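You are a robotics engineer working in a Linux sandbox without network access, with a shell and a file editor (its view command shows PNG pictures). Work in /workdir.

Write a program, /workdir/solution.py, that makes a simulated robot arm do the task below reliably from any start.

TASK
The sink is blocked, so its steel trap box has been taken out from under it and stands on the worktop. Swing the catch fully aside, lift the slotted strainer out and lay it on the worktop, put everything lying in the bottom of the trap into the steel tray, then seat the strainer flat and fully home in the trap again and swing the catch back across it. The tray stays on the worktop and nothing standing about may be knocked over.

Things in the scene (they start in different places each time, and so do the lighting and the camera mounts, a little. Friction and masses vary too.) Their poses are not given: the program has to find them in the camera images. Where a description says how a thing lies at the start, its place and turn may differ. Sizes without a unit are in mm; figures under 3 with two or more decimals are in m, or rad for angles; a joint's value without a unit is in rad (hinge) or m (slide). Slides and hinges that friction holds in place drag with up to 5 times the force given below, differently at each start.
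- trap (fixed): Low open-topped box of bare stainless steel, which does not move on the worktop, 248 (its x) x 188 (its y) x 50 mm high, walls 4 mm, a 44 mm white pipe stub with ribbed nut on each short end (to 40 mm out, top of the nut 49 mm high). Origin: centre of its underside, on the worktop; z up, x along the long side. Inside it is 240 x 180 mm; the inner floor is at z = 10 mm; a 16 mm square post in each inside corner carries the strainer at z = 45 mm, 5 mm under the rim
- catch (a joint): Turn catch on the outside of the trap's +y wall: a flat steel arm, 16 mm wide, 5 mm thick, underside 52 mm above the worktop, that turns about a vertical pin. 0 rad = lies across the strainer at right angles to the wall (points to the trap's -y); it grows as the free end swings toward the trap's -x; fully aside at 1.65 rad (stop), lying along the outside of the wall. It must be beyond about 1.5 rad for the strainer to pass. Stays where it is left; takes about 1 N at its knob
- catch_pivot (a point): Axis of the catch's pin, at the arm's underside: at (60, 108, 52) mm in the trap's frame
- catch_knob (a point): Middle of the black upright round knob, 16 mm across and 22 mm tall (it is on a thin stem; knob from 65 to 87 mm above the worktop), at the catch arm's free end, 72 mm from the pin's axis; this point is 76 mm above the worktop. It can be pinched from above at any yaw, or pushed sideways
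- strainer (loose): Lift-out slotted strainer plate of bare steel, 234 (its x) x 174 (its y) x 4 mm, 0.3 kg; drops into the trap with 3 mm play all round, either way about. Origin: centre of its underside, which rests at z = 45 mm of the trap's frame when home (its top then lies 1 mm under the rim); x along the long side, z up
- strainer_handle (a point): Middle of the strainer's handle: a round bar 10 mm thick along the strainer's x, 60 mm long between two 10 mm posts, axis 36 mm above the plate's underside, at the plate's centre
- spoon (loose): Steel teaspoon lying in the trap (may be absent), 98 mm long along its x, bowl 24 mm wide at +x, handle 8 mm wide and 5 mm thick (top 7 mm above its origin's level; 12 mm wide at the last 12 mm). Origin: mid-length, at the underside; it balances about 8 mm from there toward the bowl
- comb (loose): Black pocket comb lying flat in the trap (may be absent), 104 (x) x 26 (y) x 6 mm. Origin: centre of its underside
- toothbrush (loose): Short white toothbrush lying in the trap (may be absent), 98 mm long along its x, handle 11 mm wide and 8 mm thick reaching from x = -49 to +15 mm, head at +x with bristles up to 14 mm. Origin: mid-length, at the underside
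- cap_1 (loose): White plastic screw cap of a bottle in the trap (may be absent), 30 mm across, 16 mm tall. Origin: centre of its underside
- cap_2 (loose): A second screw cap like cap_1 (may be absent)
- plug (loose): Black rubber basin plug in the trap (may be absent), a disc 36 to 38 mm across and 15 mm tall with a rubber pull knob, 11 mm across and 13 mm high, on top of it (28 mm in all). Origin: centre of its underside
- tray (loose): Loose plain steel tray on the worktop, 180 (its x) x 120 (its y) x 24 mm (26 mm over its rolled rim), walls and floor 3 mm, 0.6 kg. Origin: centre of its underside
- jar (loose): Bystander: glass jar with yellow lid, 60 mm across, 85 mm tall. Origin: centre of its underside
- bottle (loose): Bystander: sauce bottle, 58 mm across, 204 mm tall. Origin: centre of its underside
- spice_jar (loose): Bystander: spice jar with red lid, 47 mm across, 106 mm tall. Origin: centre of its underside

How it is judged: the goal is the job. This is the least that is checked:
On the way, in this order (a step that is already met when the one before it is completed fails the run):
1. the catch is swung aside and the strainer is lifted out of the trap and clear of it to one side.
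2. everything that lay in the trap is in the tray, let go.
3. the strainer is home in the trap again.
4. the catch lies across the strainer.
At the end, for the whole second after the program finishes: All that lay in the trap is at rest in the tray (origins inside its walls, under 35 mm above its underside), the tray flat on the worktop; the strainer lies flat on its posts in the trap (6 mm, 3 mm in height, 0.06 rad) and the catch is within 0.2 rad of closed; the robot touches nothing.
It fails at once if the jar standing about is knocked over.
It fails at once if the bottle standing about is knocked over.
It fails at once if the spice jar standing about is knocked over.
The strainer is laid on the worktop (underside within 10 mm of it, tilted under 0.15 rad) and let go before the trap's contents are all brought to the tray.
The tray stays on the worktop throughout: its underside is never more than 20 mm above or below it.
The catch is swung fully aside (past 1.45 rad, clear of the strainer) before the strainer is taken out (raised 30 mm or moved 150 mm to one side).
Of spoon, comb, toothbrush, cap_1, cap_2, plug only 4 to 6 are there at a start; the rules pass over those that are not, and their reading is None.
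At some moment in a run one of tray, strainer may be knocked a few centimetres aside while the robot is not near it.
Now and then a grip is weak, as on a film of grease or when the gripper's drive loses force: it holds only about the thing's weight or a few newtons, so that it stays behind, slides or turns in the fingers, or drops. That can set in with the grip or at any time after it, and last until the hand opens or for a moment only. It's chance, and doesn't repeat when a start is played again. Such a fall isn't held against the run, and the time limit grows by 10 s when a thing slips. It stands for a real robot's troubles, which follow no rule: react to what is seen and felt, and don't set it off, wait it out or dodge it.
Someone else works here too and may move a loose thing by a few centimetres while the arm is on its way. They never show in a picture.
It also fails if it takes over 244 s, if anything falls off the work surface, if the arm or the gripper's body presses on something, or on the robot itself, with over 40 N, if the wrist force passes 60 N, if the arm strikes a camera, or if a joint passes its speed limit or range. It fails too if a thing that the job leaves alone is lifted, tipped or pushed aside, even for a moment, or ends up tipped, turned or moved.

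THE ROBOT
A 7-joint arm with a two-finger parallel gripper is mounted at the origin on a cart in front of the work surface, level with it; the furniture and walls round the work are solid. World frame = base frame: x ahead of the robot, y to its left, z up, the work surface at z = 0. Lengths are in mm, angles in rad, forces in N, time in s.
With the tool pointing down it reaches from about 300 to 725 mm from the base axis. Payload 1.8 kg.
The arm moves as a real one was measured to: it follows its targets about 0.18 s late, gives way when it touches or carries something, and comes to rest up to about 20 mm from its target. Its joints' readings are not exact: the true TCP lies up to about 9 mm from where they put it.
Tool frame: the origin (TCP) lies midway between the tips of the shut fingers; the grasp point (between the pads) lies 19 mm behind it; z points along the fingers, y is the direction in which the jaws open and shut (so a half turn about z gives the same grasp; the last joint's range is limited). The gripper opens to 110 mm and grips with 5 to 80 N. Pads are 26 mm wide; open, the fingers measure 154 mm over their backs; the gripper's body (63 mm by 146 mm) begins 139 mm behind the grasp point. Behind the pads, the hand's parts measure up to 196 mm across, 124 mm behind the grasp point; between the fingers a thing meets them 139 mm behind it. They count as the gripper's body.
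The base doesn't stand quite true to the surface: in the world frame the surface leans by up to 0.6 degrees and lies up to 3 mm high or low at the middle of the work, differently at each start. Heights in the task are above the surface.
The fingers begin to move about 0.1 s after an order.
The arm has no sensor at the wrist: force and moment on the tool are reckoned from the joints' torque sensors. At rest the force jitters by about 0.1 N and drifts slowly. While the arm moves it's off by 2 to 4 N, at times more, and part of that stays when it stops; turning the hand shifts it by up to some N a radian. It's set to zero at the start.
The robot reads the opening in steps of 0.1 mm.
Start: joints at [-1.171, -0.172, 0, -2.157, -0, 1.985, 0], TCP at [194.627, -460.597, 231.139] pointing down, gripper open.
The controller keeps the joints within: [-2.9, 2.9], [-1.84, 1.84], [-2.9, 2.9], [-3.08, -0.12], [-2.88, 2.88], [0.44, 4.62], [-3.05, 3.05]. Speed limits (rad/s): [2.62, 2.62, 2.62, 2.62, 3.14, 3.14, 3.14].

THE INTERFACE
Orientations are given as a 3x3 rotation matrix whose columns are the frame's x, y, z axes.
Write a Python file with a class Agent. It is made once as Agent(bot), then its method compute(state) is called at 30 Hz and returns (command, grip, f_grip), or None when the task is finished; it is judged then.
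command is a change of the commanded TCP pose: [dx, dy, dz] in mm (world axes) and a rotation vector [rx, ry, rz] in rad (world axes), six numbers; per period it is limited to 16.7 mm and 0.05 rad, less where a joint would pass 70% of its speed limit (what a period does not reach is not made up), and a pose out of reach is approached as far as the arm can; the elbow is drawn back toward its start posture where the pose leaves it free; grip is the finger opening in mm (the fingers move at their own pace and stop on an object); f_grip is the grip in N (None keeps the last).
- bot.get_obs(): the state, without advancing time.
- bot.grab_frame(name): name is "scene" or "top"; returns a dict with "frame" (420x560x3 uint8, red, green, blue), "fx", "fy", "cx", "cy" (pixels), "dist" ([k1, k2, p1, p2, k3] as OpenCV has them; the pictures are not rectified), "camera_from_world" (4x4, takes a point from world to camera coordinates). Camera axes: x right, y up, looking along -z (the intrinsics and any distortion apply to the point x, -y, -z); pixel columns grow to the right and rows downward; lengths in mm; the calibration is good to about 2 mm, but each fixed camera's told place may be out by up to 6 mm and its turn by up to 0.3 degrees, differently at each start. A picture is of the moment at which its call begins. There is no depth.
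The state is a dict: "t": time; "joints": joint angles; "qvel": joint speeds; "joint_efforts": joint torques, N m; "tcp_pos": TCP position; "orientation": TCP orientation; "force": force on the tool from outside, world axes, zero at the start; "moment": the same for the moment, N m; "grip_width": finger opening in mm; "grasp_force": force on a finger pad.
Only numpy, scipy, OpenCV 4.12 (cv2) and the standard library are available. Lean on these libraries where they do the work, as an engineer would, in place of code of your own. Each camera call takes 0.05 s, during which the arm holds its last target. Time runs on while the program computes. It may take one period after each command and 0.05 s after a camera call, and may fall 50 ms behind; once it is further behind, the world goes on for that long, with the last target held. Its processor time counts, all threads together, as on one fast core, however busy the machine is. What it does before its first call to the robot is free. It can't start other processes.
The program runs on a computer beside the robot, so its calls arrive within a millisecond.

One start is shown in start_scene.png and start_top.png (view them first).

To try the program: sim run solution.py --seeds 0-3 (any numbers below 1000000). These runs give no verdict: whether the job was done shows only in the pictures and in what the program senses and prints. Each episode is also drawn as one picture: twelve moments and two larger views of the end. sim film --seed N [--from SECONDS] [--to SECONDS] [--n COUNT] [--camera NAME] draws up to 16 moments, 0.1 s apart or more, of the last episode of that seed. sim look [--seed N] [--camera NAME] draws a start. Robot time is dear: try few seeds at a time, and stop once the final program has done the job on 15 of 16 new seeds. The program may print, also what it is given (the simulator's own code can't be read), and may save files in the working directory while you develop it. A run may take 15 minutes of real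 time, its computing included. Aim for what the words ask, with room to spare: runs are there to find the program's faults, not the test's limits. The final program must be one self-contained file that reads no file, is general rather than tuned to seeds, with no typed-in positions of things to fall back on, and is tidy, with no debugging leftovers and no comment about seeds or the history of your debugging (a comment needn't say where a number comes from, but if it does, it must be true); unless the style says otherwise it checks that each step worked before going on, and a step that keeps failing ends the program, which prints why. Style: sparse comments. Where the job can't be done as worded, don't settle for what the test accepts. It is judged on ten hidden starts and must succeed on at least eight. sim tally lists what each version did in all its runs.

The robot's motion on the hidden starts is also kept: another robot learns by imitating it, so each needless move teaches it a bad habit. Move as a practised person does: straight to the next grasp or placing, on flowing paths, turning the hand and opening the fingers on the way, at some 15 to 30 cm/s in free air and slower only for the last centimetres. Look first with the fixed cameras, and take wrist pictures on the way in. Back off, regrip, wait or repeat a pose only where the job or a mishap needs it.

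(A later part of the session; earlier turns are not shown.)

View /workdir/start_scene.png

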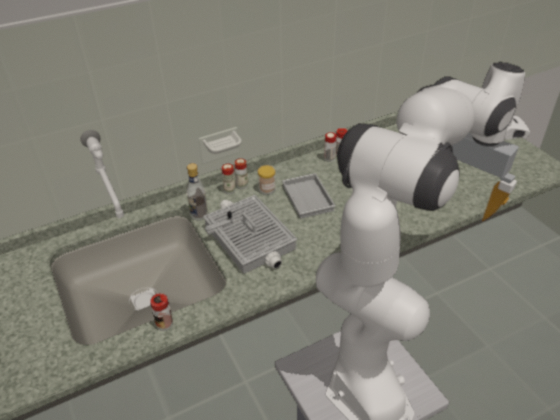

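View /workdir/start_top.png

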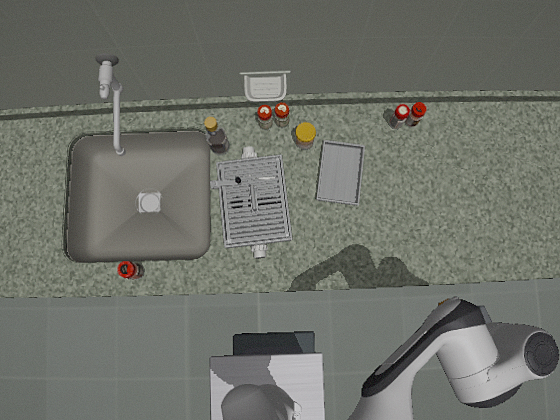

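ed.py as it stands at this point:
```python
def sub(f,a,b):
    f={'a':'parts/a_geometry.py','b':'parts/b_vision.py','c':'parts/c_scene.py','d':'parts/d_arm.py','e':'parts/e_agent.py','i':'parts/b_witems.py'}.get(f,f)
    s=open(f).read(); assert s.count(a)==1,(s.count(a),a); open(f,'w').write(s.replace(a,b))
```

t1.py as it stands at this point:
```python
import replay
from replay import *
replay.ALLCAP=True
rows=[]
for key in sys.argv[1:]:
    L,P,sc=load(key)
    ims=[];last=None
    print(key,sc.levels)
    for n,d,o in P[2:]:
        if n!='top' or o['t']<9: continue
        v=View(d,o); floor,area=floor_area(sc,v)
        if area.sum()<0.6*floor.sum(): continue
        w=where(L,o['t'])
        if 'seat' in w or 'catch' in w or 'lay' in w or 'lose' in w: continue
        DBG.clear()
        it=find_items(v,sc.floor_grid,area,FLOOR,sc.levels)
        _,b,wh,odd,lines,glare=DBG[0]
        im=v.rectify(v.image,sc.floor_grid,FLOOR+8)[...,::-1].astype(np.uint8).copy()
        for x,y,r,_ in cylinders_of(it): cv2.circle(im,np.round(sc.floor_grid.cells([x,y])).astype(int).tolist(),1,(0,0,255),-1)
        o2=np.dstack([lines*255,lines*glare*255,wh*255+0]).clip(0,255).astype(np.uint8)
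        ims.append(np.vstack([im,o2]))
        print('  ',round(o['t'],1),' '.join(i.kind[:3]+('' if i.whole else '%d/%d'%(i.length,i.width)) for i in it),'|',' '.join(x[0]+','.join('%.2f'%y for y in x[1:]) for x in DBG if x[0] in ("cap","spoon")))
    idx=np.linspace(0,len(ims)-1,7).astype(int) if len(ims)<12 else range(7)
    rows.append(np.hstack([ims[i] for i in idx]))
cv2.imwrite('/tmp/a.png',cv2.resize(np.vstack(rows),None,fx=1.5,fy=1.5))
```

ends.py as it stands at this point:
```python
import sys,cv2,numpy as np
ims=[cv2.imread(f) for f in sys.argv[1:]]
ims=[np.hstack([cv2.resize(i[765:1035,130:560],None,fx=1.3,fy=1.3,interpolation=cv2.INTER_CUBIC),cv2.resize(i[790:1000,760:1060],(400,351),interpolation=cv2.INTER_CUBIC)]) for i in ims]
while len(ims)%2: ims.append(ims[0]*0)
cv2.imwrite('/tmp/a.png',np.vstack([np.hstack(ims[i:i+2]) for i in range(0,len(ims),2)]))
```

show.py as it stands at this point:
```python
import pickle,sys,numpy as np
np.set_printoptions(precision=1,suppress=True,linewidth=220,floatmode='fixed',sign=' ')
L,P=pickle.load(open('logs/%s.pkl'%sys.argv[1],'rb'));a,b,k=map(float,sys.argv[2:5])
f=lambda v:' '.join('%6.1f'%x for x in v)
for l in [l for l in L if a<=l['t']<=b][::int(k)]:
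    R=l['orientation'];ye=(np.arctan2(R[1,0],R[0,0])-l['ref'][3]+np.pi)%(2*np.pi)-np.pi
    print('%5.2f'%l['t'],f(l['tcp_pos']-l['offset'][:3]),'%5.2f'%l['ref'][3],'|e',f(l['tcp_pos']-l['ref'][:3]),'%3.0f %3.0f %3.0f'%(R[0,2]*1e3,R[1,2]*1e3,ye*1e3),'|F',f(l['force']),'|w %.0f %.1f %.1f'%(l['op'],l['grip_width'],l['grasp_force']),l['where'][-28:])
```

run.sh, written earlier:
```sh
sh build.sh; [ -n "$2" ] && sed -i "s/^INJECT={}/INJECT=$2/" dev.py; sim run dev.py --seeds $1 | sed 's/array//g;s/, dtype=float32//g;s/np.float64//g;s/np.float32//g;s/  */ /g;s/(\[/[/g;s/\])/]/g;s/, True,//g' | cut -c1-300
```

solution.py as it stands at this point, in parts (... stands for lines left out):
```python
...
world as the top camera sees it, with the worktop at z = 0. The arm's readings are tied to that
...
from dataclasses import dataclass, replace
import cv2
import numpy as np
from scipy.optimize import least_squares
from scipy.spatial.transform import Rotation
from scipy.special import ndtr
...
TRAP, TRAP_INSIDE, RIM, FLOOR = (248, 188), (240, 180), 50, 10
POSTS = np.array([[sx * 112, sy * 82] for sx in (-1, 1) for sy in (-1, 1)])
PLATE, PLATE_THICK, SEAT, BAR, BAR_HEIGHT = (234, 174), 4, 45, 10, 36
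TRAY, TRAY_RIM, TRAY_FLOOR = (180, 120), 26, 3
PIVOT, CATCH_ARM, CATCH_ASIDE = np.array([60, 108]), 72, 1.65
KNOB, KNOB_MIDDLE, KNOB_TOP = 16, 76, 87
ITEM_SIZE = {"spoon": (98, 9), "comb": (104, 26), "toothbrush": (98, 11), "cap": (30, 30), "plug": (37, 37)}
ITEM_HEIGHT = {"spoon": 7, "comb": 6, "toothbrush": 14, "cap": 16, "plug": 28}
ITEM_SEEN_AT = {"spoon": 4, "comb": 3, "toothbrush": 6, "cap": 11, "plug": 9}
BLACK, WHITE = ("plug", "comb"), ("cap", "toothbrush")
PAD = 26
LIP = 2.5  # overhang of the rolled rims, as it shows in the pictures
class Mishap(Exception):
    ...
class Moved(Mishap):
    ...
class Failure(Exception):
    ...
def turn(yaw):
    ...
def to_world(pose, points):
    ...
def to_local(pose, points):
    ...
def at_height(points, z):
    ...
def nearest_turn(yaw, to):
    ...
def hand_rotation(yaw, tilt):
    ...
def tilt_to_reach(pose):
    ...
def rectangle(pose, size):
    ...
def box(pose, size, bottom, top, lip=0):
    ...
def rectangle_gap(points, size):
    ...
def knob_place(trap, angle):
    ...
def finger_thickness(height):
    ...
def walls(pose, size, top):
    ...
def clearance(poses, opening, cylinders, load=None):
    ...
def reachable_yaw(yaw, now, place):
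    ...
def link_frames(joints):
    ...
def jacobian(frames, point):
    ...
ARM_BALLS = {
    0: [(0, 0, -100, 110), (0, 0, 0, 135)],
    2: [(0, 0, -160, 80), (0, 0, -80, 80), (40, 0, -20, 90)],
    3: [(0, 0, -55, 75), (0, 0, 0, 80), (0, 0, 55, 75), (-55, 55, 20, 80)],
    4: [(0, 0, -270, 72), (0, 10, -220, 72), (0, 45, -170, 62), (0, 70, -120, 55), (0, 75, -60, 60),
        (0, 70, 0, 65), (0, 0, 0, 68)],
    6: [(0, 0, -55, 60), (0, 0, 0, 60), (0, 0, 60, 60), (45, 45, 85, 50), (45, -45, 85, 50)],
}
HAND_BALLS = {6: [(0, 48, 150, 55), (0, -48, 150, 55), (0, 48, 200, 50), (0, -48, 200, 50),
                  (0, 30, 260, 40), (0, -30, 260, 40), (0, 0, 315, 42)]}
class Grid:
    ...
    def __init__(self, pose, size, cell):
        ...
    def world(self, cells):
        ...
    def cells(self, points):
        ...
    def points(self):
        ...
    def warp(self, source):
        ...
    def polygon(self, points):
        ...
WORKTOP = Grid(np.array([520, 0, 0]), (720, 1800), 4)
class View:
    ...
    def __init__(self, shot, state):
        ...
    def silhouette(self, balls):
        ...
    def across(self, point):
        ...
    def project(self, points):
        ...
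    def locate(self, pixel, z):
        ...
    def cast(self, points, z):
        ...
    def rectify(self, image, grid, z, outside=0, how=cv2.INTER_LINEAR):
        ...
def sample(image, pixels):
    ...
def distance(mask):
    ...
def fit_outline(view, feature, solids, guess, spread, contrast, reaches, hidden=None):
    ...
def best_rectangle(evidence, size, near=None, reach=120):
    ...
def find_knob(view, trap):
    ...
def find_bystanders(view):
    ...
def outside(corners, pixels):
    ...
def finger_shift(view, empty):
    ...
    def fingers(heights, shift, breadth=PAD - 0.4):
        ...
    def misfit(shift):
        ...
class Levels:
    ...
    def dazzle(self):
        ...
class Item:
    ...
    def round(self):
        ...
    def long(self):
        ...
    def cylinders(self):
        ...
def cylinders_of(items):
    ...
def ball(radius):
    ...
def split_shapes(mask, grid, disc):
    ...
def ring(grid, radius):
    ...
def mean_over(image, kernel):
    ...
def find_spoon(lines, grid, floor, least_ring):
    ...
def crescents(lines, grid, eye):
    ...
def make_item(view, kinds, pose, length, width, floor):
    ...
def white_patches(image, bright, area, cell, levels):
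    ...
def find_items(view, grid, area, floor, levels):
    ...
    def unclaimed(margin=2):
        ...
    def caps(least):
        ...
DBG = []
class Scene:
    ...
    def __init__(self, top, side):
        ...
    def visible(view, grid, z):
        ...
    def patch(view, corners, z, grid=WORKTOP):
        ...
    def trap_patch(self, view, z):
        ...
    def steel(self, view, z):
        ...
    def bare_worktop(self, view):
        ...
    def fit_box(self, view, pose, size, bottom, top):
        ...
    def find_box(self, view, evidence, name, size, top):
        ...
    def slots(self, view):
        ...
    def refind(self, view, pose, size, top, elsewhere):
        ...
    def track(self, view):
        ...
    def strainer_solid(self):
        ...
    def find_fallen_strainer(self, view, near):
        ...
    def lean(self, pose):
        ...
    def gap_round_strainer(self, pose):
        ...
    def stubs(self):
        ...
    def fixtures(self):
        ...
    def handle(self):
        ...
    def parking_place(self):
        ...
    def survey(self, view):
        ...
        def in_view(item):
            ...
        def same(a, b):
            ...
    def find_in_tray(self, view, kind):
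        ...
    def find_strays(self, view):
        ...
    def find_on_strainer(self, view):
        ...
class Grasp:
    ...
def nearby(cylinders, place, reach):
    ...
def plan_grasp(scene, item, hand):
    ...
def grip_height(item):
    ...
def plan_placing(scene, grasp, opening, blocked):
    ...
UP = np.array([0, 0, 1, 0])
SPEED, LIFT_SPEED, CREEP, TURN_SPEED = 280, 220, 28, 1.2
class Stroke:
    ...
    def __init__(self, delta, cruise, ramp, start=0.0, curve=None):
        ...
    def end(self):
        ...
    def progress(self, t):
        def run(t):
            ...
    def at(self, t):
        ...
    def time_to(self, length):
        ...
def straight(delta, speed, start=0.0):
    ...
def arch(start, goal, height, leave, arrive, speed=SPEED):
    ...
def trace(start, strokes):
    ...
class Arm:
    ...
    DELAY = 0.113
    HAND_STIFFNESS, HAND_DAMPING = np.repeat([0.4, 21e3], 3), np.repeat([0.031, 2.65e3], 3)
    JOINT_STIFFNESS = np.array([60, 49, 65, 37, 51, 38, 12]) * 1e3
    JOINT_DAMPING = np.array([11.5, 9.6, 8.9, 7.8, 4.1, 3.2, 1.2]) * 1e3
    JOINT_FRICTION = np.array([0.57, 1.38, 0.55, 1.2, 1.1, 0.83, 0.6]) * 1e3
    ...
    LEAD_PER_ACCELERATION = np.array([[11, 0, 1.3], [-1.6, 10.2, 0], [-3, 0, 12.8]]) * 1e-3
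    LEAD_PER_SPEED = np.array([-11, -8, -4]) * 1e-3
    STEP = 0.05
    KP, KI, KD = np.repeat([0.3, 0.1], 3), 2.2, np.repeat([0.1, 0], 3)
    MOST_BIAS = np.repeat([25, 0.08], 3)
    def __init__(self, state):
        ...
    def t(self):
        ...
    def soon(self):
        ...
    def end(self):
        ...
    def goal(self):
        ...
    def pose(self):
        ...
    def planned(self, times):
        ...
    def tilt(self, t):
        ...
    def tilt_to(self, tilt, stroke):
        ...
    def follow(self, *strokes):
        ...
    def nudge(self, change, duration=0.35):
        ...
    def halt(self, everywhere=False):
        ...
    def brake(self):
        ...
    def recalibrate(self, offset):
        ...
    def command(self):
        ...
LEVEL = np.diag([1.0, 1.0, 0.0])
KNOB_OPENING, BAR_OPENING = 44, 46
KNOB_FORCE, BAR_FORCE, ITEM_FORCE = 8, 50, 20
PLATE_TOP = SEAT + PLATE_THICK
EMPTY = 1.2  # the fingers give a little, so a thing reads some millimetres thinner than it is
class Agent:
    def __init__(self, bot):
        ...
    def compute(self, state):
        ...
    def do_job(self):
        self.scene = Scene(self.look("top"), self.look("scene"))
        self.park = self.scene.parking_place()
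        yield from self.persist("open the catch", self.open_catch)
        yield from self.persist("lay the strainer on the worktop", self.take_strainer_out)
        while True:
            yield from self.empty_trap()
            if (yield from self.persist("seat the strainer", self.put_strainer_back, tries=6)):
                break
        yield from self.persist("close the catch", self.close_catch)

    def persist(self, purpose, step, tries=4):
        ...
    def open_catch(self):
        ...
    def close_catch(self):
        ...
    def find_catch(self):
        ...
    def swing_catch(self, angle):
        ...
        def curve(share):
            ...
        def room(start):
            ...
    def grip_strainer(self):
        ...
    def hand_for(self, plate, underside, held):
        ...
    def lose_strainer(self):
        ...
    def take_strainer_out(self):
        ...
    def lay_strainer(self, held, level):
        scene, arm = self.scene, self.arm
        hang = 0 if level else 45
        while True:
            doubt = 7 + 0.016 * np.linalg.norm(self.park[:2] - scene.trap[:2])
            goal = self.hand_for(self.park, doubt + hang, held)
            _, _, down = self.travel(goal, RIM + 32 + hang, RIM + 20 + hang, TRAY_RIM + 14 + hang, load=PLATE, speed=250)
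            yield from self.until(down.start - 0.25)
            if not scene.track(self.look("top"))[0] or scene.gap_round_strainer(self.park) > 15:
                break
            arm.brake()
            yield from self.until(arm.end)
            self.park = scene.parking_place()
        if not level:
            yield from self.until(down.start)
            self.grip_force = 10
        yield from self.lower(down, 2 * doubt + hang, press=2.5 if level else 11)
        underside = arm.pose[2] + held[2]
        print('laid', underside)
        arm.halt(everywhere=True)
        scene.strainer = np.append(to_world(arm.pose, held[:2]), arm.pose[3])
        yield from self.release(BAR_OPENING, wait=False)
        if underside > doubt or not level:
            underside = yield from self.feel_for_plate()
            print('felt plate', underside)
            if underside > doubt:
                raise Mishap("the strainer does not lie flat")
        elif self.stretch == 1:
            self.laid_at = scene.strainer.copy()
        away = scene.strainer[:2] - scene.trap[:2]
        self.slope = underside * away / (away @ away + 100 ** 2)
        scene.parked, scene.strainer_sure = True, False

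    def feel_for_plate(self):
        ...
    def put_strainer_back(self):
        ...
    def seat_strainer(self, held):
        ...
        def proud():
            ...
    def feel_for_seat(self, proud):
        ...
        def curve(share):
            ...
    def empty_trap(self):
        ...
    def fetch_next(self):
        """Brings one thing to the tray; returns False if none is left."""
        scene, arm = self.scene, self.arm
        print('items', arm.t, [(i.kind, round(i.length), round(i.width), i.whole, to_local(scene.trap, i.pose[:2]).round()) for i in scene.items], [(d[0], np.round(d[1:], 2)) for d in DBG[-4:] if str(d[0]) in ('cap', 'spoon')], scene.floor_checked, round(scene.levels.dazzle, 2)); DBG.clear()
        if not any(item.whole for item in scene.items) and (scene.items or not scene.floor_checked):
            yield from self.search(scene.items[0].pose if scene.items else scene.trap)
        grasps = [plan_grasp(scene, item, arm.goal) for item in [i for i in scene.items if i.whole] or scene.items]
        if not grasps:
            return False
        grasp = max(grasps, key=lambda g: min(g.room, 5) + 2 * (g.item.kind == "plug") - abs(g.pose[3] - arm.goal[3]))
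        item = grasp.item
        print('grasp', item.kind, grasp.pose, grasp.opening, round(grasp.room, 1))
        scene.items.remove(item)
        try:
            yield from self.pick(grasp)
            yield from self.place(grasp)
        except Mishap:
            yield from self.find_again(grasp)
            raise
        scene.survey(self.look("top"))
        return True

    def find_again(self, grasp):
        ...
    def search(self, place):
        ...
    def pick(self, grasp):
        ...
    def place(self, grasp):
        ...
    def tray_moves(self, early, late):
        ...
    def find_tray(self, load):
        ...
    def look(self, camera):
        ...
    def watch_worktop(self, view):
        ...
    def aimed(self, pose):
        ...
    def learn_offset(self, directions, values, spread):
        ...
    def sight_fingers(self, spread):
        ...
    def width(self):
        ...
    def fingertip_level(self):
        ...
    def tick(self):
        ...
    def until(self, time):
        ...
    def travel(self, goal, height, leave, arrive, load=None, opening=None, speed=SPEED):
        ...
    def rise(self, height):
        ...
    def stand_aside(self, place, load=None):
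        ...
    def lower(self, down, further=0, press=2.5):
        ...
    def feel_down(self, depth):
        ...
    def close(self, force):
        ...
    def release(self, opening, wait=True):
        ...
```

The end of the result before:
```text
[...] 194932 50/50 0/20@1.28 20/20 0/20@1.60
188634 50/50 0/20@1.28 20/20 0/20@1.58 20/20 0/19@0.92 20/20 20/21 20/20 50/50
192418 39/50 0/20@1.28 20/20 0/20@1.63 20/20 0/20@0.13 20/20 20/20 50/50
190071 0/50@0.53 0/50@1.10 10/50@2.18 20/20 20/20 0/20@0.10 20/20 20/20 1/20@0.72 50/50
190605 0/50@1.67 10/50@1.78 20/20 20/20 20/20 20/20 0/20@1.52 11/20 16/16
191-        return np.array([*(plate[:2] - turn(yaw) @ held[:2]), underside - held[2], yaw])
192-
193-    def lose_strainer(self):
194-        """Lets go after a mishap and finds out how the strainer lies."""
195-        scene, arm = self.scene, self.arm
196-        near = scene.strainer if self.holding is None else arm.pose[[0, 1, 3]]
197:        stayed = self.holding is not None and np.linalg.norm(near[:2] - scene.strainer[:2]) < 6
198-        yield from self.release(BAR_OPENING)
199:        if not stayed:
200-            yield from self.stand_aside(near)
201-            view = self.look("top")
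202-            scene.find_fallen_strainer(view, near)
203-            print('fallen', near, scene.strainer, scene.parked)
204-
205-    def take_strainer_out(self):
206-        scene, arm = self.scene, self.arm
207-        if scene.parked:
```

```bash
cd /workdir; python - <<'E'
from ed import sub
sub('e','''        while True:
            doubt =''','''        while True:
            if scene.gap_round_strainer(self.park) < 12:
                self.park = scene.parking_place()
            doubt =''')
sub('e','''scene.gap_round_strainer(self.park) > 15:
                break
            arm.brake()
            yield from self.until(arm.end)
            self.park = scene.parking_place()
''','''scene.gap_round_strainer(self.park) > 12:
                break
            arm.brake()
            yield from self.until(arm.end)
''')
sub('e',"i.whole, to_local(scene.trap, i.pose[:2]).round())","bool(i.whole), to_local(scene.trap, i.pose[:2]).round())")
E
sh run.sh 33,34,35,36 | grep -v '^ width\|^ grasp'
```

```text
seed 33: ran (61.95 s, 0.2 s of it while the program computed)
 peaks (forces smoothed over 0.04 s; joint_speed as a share of its limit): {'wrist_N': 16.33, 'joint_speed': 0.54}; upsets: ['tray knocked at 51.1 s']
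 printed:
 knob 13.818 [-13.4 114.82] 1.6634262276789034 [ 7.62 -2.13 0.82 0. ]
 touch [528.64 54.24 50.59 -0.1 ] [528.51 53.18 58. -0.1 ]
 bar 6.063000000000001 [-1.91 -0. -5.31] [ 9.1 -2.84 2.21 0. ] [0. 0.]
 laid 2.884521450158413
 items 12.2583 [('plug', 37, 37 [69., 54.]), ('comb', 104, 26 [ 63., -31.]), ('cap', 30, 30 [ 0., 50.]), ('cap', 30, 30 [-69., 54.]), ('spoon', 98, 9 [-70., -32.]), ('toothbrush', 98, 11 [ -2., -28.])] [('spoon', [0.9 , 2.13]), ('cap', [0.64]), ('cap', [0.17])] True 0.92
 down [-1.05 -0.58 -1.65 -0.01]
 stretch [ 491.93 -518.76 -0.1 ] [ 496.71 -515.54 -0.1 ]
 placed [-50. 0. 8.5 0.39] -2.0564148859260314
 items 18.5917 [('toothbrush', 98, 11 [ -2., -28.]), ('comb', 104, 26 [ 63., -31.]), ('cap', 30, 30 [-0., 50.]), ('toothbrush', 98, 11 [-70., -27.])] [('spoon', [0.71, 1.91]), ('cap', [0.51]), ('cap', [0.22])] True 0.92
 down [-0.7 -1.11 -0.75 -0.01]
 placed [-50. -36. 8.5 1.57] -2.18344434448559
 items 24.2917 [('comb', 104, 26 [ 63., -31.]), ('spoon', 98, 9 [-70., -35.]), ('toothbrush', 98, 11 [ -2., -27.])] [('spoon', [0.97, 2.16]), ('cap', [0.47]), ('cap', [0.27])] True 0.92
 down [-0.02 -0.51 0.17 -0. ]
 placed [34. 0. 4.5 0. ] 0.24019294569222627
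 items 29.5583 [('spoon', 98, 9 [-70., -35.]), ('toothbrush', 98, 11 [ -2., -29.])] [('spoon', [0.83, 2.05]), ('cap', [0.63]), ('cap', [0.14])] True 0.92
 down [-2.12 -0.25 0.1 -0. ]
 placed [ 29. -31. 4.5 0. ] -1.278662977665987
 items 35.025 [('toothbrush', 98, 11 [ -2., -34.])] [('spoon', [0.65, 1.46]), ('cap', [0.65]), ('cap', [0.21])] True 0.92
 down [-2.17 -0.49 -0.01 -0. ]
 placed [24. 31. 4.5 -0. ] -1.1805552030912754
 items 40.0583 [] [('spoon', [0.56, 0.82]), ('cap', [0.24]), ('cap', [0.24])] True 0.92
 touch [ 491.83 -518.11 7.27 -0.1 ] [ 491.89 -518.69 14.78 -0.1 ]
 bar 6.063000000000001 [-1.99 -0. -5.44] [ 9.1 -2.84 2.21 0. ] [0. 0.]
 items 42.975 [('cap', 30, 30 [-69., 55.])] [('spoon', [0.3 , 0.45]), ('cap', [0.17]), ('cap', [0.17])] True 0.92
 down [-1.86 -0.76 -0.58 0. ]
 placed [-50. 36. 8.5 -1.57] -2.1980264087130053
 items 49.2417 [] [('spoon', [0.35, 0.47]), ('cap', [0.16]), ('cap', [0.16])] True 0.92
 touch [ 492.13 -517.53 7.49 -0.11] [ 492.36 -518.12 14.78 -0.1 ]
 bar 2.8200000000000003 [-1.09 -0. -5.22] [ 9.1 -2.84 2.21 0. ] [0. 0.]
 seat 0.19703145221801321 [1.39 0.23]
 knob 13.536000000000001 [58.78 39.06] 0.017714523488456622 [ 9.1 -2.84 2.21 0. ]
 log 199849
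seed 34: ran (46.38 s, 0.17 s of it while the program computed)
 peaks (forces smoothed over 0.04 s; joint_speed as a share of its limit): {'wrist_N': 14.25, 'joint_speed': 0.56}
 printed:
 knob 13.818 [-10.87 114.15] 1.6573394166299171 [6.2 1.03 0.56 0. ]
 touch [542.36 -79.75 49.18 0.06] [541.99 -79.14 58. 0.06]
 bar 6.063000000000001 [-0.56 -0. -4.97] [7.88 1.1 0.58 0. ] [0. 0.]
 laid 0.47695652301710023
 items 11.5917 [('comb', 104, 26 [ 65., -34.]), ('spoon', 98, 9 [-63., -29.]), ('cap', 30, 30 [-67., 52.]), ('toothbrush', 98, 11 [ -4., -28.])] [('spoon', [0.99, 2.07]), ('cap', [1.]), ('cap', [0.14])] True 0.94
 down [-1.4 -0.66 -0.3 0. ]
 stretch [ 478.03 -542.54 0.06] [ 483.7 -540.25 0.05]
 placed [-50. -36. 8.5 -1.57] -2.436999842845424
 items 17.1583 [('spoon', 98, 9 [-63., -29.]), ('comb', 104, 26 [ 65., -34.]), ('toothbrush', 98, 11 [ -4., -29.])] [('spoon', [0.99, 1.95]), ('cap', [0.69]), ('cap', [0.12])] True 0.94
 down [-1.22 0.18 -0.32 0. ]
 placed [ 24. -31. 4.5 -0. ] -0.6427941877808747
 items 21.9583 [('comb', 104, 26 [ 65., -34.]), ('spoon', 98, 9 [-64., -29.])] [('spoon', [0.99, 1.82]), ('cap', [0.12]), ('cap', [0.12])] True 0.94
 down [-1.83 -1.54 0.3 0.01]
 placed [ 4. -0. 4.5 0. ] -0.13022364510366025
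 items 26.725 [('spoon', 98, 9 [-64., -29.])] [('spoon', [0.97, 1.57]), ('cap', [0.09]), ('cap', [0.09])] True 0.94
 down [-2.13 -0.71 -0.78 0.01]
 30.2 s, while trying to bring a thing to the tray: the grip was weak
 items 30.175 [('spoon', 98, 9 [-64., -29.])] [] True 0.94
 down [ 0.66 0.06 -1.11 0. ]
 placed [19. 31. 4.5 -0. ] -1.1324941078823407
 items 33.875 [] [('cap', [0.12]), ('cap', [0.12])] True 0.94
 touch [ 477.55 -543.46 3.95 0.05] [ 478.04 -542.5 12.45 0.06]
 bar 2.9610000000000003 [-0.22 -0. -5.65] [7.88 1.1 0.58 0. ] [0. 0.]
 seat -0.980584183433379 [ 0.83 -0.58]
 knob 13.536000000000001 [61.41 33.71] -0.018978762435587045 [7.88 1.1 0.58 0. ]
 log 191631
seed 35: ran (47.68 s, 0.44 s of it while the program computed)
 peaks (forces smoothed over 0.04 s; joint_speed as a share of its limit): {'wrist_N': 12.02, 'joint_speed': 0.48}; upsets: ['tray was moved 22 mm at 9.4 s']
 printed:
 knob 13.818 [-15.62 113.92] 1.6489591666278387 [ 6.71 -9.77 1.14 0. ]
 touch [542.99 -88.24 52.24 0.17] [542.84 -87.4 58. 0.18]
 bar 6.063000000000001 [-1.48 -0. -4.97] [ 4.92 -7.52 4.13 0. ] [0. 0.]
 tray moved [ 571.37 -424. 2.6 ] True
 laid -0.6032626445897362
 items 12.4083 [('plug', 37, 37 [-69., 50.]), ('cap', 30, 30 [-0., 54.]), ('toothbrush', 98, 11 [ -2., -34.]), ('spoon', 98, 9 [ 72., -33.])] [('spoon', [0.98, 2.17])] True 0.85
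 down [-1.54 -0.24 0.53 -0. ]
 stretch [ 436.32 -603.69 1.55] [ 439.34 -602.15 1.55]
 placed [50. 0. 8.5 -0.79] -2.2777596453740294
 items 18.2083 [('cap', 30, 30 [-0., 54.]), ('toothbrush', 98, 11 [ -2., -34.]), ('spoon', 98, 9 [ 72., -33.])] [('spoon', [0.98, 2.13])] True 0.85
 down [-1.12 0.31 -0.64 -0. ]
 placed [-24. -31. 4.5 -3.14] -0.9044525427871895
 items 23.775 [('cap', 30, 30 [-1., 54.]), ('spoon', 98, 9 [ 72., -33.])] [('spoon', [0.98, 2.16])] True 0.85
 down [-1.64 -1.15 0.28 0. ]
 placed [50. 36. 8.5 -4.71] -2.4137106324190327
 items 29.1417 [('spoon', 98, 9 [ 72., -33.])] [('spoon', [0.98, 2.17])] True 0.85
 down [-0.9 0.17 -0.9 -0.01]
 placed [-19. 31. 4.5 -3.14] -0.3791344298194286
 items 34.375 [] [] True 0.85
 touch [ 436.01 -604.67 3.15 1.55] [ 436.3 -603.6 11.42 1.55]
 bar 2.9610000000000003 [ 0.75 -0. -4.7 ] [ 4.92 -7.52 4.13 0. ] [0. 0.]
 seat -0.4367741548894628 [ 1.08 -0.02]
 knob 13.536000000000001 [61.08 33.97] -0.014553438405821028 [ 4.92 -7.52 4.13 0. ]
 log 192749
seed 36: ran (50.23 s, 0.4 s of it while the program computed)
 peaks (forces smoothed over 0.04 s; joint_speed as a share of its limit): {'wrist_N': 11.72, 'joint_speed': 0.57}
 printed:
 knob 13.818 [-13.73 114.84] 1.663339859293135 [ 8.72 -4.55 1.07 0. ]
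 touch [ 515.49 -131.66 54.21 -0.04] [ 516.63 -130.97 58. -0.04]
 bar 6.063000000000001 [-1.36 -0. -5.93] [ 6.23 -2.03 6.02 0. ] [0. 0.]
 laid 2.9112992389493595
 items 11.5667 [('plug', 37, 37 [-2., 51.]), ('spoon', 98, 9 [ 6., -35.]), ('cap', 30, 30 [-66., 48.]), ('cap', 30, 30 [64., 51.]), ('toothbrush', 98, 11 [ 69., -32.])] [('spoon', [0.99, 2.12]), ('cap', [1.]), ('cap', [0.09])] True 0.95
 down [-1.66 -0.3 0.05 0. ]
 strainer moved [ 463.09 -620.76 -0.42] True
 stretch [ 455.76 -619.38 -0.43] [ 463.09 -620.76 -0.42]
 placed [50. 0. 8.5 -2.75] -2.234457643952796
 items 17.1667 [('spoon', 98, 9 [ 6., -35.]), ('toothbrush', 98, 11 [ 69., -32.]), ('cap', 30, 30 [-66., 48.]), ('cap', 30, 30 [64., 51.])] [('spoon', [0.97, 1.95]), ('cap', [1.]), ('cap', [0.11])] True 0.95
 down [-1.46 0.33 -0.58 -0. ]
 placed [ 50. -36. 8.5 -1.57] -2.273933190425028
 items 22.1667 [('spoon', 98, 9 [ 6., -35.]), ('cap', 30, 30 [64., 51.]), ('toothbrush', 98, 11 [ 68., -31.])] [('spoon', [0.99, 2.12]), ('cap', [1.]), ('cap', [0.08])] True 0.95
 down [-2.47 -2.42 -1.15 0.01]
 placed [-24. -31. 4.5 -3.14] -1.7574723886168595
 items 26.7 [('spoon', 98, 9 [ 6., -35.]), ('cap', 30, 30 [64., 51.])] [('spoon', [0.99, 2.12]), ('cap', [1.]), ('cap', [0.09])] True 0.95
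 down [-1.02 0.49 0.12 0. ]
 placed [50. 36. 8.5 -1.57] 1.883984468191148
 items 31.9 [('spoon', 98, 9 [ 6., -35.])] [('spoon', [0.99, 1.89]), ('cap', [0.08]), ('cap', [0.08])] True 0.95
 down [-2.39 -1.05 -1.03 0.01]
 placed [-19. 31. 4.5 -3.14] -1.9281044663029352
 items 36.4 [] [('cap', [0.08]), ('cap', [0.08])] True 0.95
 touch [ 455.2 -617.75 6.65 -0.44] [ 455.76 -619.38 14.8 -0.42]
 bar 6.063000000000001 [ 0.09 -0. -5.05] [ 6.23 -2.03 6.02 0. ] [0. 0.]
 seat 1.614375016414563 [1.17 0.35]
 felt 1.614375016414563 0.9000312692510377 [-3.25 0.13]
 knob 13.536000000000001 [62.1 31.59] -0.027484557701571533 [ 6.23 -2.03 6.02 0. ]
 log 195037
seed 33 drawn, picture: /workdir/pics/film_60_33.png
seed 34 drawn, picture: /workdir/pics/film_60_34.png
seed 35 drawn, picture: /workdir/pics/film_60_35.png
seed 36 drawn, picture: /workdir/pics/film_60_36.png
4 run
```

```bash
cd /workdir; python t1.py 199849 191631 195037| head -20; cp /tmp/a.png /tmp/b.png; python ends.py pics/film_60_{33,34,35,36}.png; python show.py 191631 28.6 31.8 4 | cut -c1-140
```

View /tmp/b.png

View /tmp/a.png

```text
199849 Levels(black=np.float32(32.890625), steel=array([166.7, 169.7, 174.3], dtype=float32), white=array([194.2, 190.8, 190. ], dtype=float32))
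   17.6 com53/23 cap spo | spoon0.83,1.13 cap0.18 cap0.18
   18.5 com cap too too60/7 | spoon0.71,1.91 cap0.51 cap0.22
   23.3 com cap spo too72/6 | spoon0.88,1.88 cap0.18 cap0.16
   24.2 com spo too | spoon0.97,2.16 cap0.47 cap0.27
   29.5 spo too | spoon0.83,2.05 cap0.63 cap0.14
   34.1 cap too63/7 | spoon0.56,0.75 cap0.21 cap0.17
   35.0 too | spoon0.65,1.46 cap0.65 cap0.21
   40.0  | spoon0.56,0.82 cap0.24 cap0.24
   40.6  | spoon0.39,0.62 cap0.28 cap0.28
   42.4 cap | cap0.16 cap0.16
   42.9 cap | spoon0.30,0.45 cap0.17 cap0.17
   49.2  | spoon0.35,0.47 cap0.16 cap0.16
   49.8  | spoon0.30,0.40 cap0.26 cap0.26
   51.8  | spoon0.30,0.44 cap0.18 cap0.18
191631 Levels(black=np.float32(69.484375), steel=array([181.5, 181. , 179.5], dtype=float32), white=array([193.1, 192.9, 195.4], dtype=float32))
   17.1 com spo too | spoon0.99,1.95 cap0.69 cap0.12
   21.9 com spo | spoon0.99,1.82 cap0.12 cap0.12
   26.7 spo | spoon0.97,1.57 cap0.09 cap0.09
   33.8  | cap0.12 cap0.12
28.62  476.7 -108.8   47.4 -1.37 |e   -1.7   -1.9   -1.1   6  -2   9 |F    0.6    1.6    0.3 |w 29 29.0 0.0 t/fetch_next/pick/lower/tick
28.76  475.4 -107.7   24.1 -1.37 |e   -2.9   -1.1    1.8  -4   2   8 |F   -0.2    0.8   -1.3 |w 29 29.0 0.0 t/fetch_next/pick/lower/tick
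28.89  475.8 -107.3   10.5 -1.37 |e   -2.5   -0.7   -1.1  -8   4   6 |F   -0.1    0.8    0.6 |w 29 29.0 0.7 t/fetch_next/pick/lower/tick
29.07  478.2 -107.5   10.5 -1.37 |e   -0.1   -0.9    1.3  -1   3   3 |F   -0.6    0.5    0.5 |w 0 29.0 0.6 ersist/fetch_next/pick/close
29.21  478.9 -107.4   10.5 -1.37 |e    0.6   -0.8    1.2   1   2   3 |F   -1.0    1.4    0.8 |w 0 5.5 20.3 ersist/fetch_next/pick/close
29.34  478.9 -107.4   10.5 -1.37 |e    0.6   -0.8    1.2   1   2   2 |F   -0.0    1.1    0.5 |w 0 5.5 20.4 /place/tray_moves/until/tick
29.48  479.0 -106.9   10.6 -1.37 |e    0.8   -0.3    4.9   1   2   1 |F   -0.8    1.2   -0.5 |w 0 6.2 5.4 ck/put_back/lower/until/tick
29.61  477.8 -106.2   15.2 -1.37 |e   -0.5    0.4   -1.8  -2   3   2 |F    0.3    1.0   -1.2 |w 0 6.1 5.4 ck/put_back/lower/until/tick
29.74  478.9 -106.6   17.4 -1.37 |e    0.5    0.3   -2.0   2   1   1 |F   -0.1    1.2   -0.7 |w 0 6.1 5.4 til/tick/put_back/lower/tick
29.88  478.3 -106.6   11.5 -1.37 |e   -0.5    0.7    0.0  -1   3  -1 |F    0.3    1.3   -0.5 |w 29 6.1 5.4 /until/tick/put_back/release
30.01  477.6 -106.7   10.1 -1.37 |e   -1.2    0.8   -0.3  -3   3  -2 |F   -0.1    1.0    1.1 |w 29 11.3 0.9 til/tick/put_back/until/tick
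30.14  477.7 -106.9   10.2 -1.37 |e   -1.2    0.6   -0.3  -3   3  -2 |F   -0.6    0.4    0.8 |w 29 27.8 0.8 til/tick/put_back/until/tick
30.27  477.7 -106.9   10.2 -1.37 |e   -1.2    0.5   -0.3  -3   3  -2 |F   -0.8    0.4    0.9 |w 29 28.9 0.8 t/fetch_next/pick/until/tick
30.41  477.8 -106.9   10.4 -1.37 |e   -1.0    0.5   -0.3  -3   2  -2 |F   -0.9    0.8   -0.7 |w 29 29.0 0.5 t/fetch_next/pick/until/tick
30.54  479.6 -106.6   13.0 -1.37 |e    1.2    0.2   -1.4   2   1   2 |F    0.0    0.5   -0.6 |w 29 29.0 0.0 t/fetch_next/pick/until/tick
30.68  480.6 -106.5   14.6 -1.37 |e    2.3    0.1   -1.5   5   0   3 |F    0.4    0.6   -0.8 |w 29 29.0 0.0 h_next/pick/lower/until/tick
30.81  480.1 -106.7   14.7 -1.37 |e    1.9   -0.0   -1.3   4   0   3 |F    0.8    0.9   -1.1 |w 29 29.0 0.0 t/fetch_next/pick/lower/tick
30.94  479.9 -106.7   14.7 -1.37 |e    1.6   -0.1   -1.0   4   0   3 |F    0.6    1.0   -1.1 |w 29 29.0 0.0 t/fetch_next/pick/lower/tick
31.07  479.4 -106.6   13.9 -1.37 |e    1.1   -0.0    1.0   2   0   2 |F    1.4    0.2   -0.4 |w 29 29.0 0.0 t/fetch_next/pick/lower/tick
31.21  478.6 -106.4   10.2 -1.37 |e    0.3    0.2    1.1  -1   1   2 |F    0.1   -0.2    0.6 |w 29 29.0 0.7 t/fetch_next/pick/lower/tick
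31.39  479.0 -106.5    9.0 -1.37 |e    0.7    0.1    0.1   0   1   2 |F   -2.4    0.1    8.0 |w 0 29.0 3.9 ersist/fetch_next/pick/close
31.52  479.9 -106.5   10.3 -1.37 |e    1.7    0.1    1.3   3   0   2 |F    0.7   -0.5    2.1 |w 0 7.3 2.0 ersist/fetch_next/pick/close
31.66  480.0 -106.5   10.3 -1.37 |e    1.7    0.1    1.3   3   0   1 |F    1.1    0.2    1.3 |w 0 3.5 20.1 /place/tray_moves/until/tick
31.79  480.0 -106.5   10.3 -1.37 |e    1.7    0.1    1.3   3   0   1 |F    1.0    0.5    1.5 |w 0 3.5 20.1 /place/tray_moves/until/tick
```

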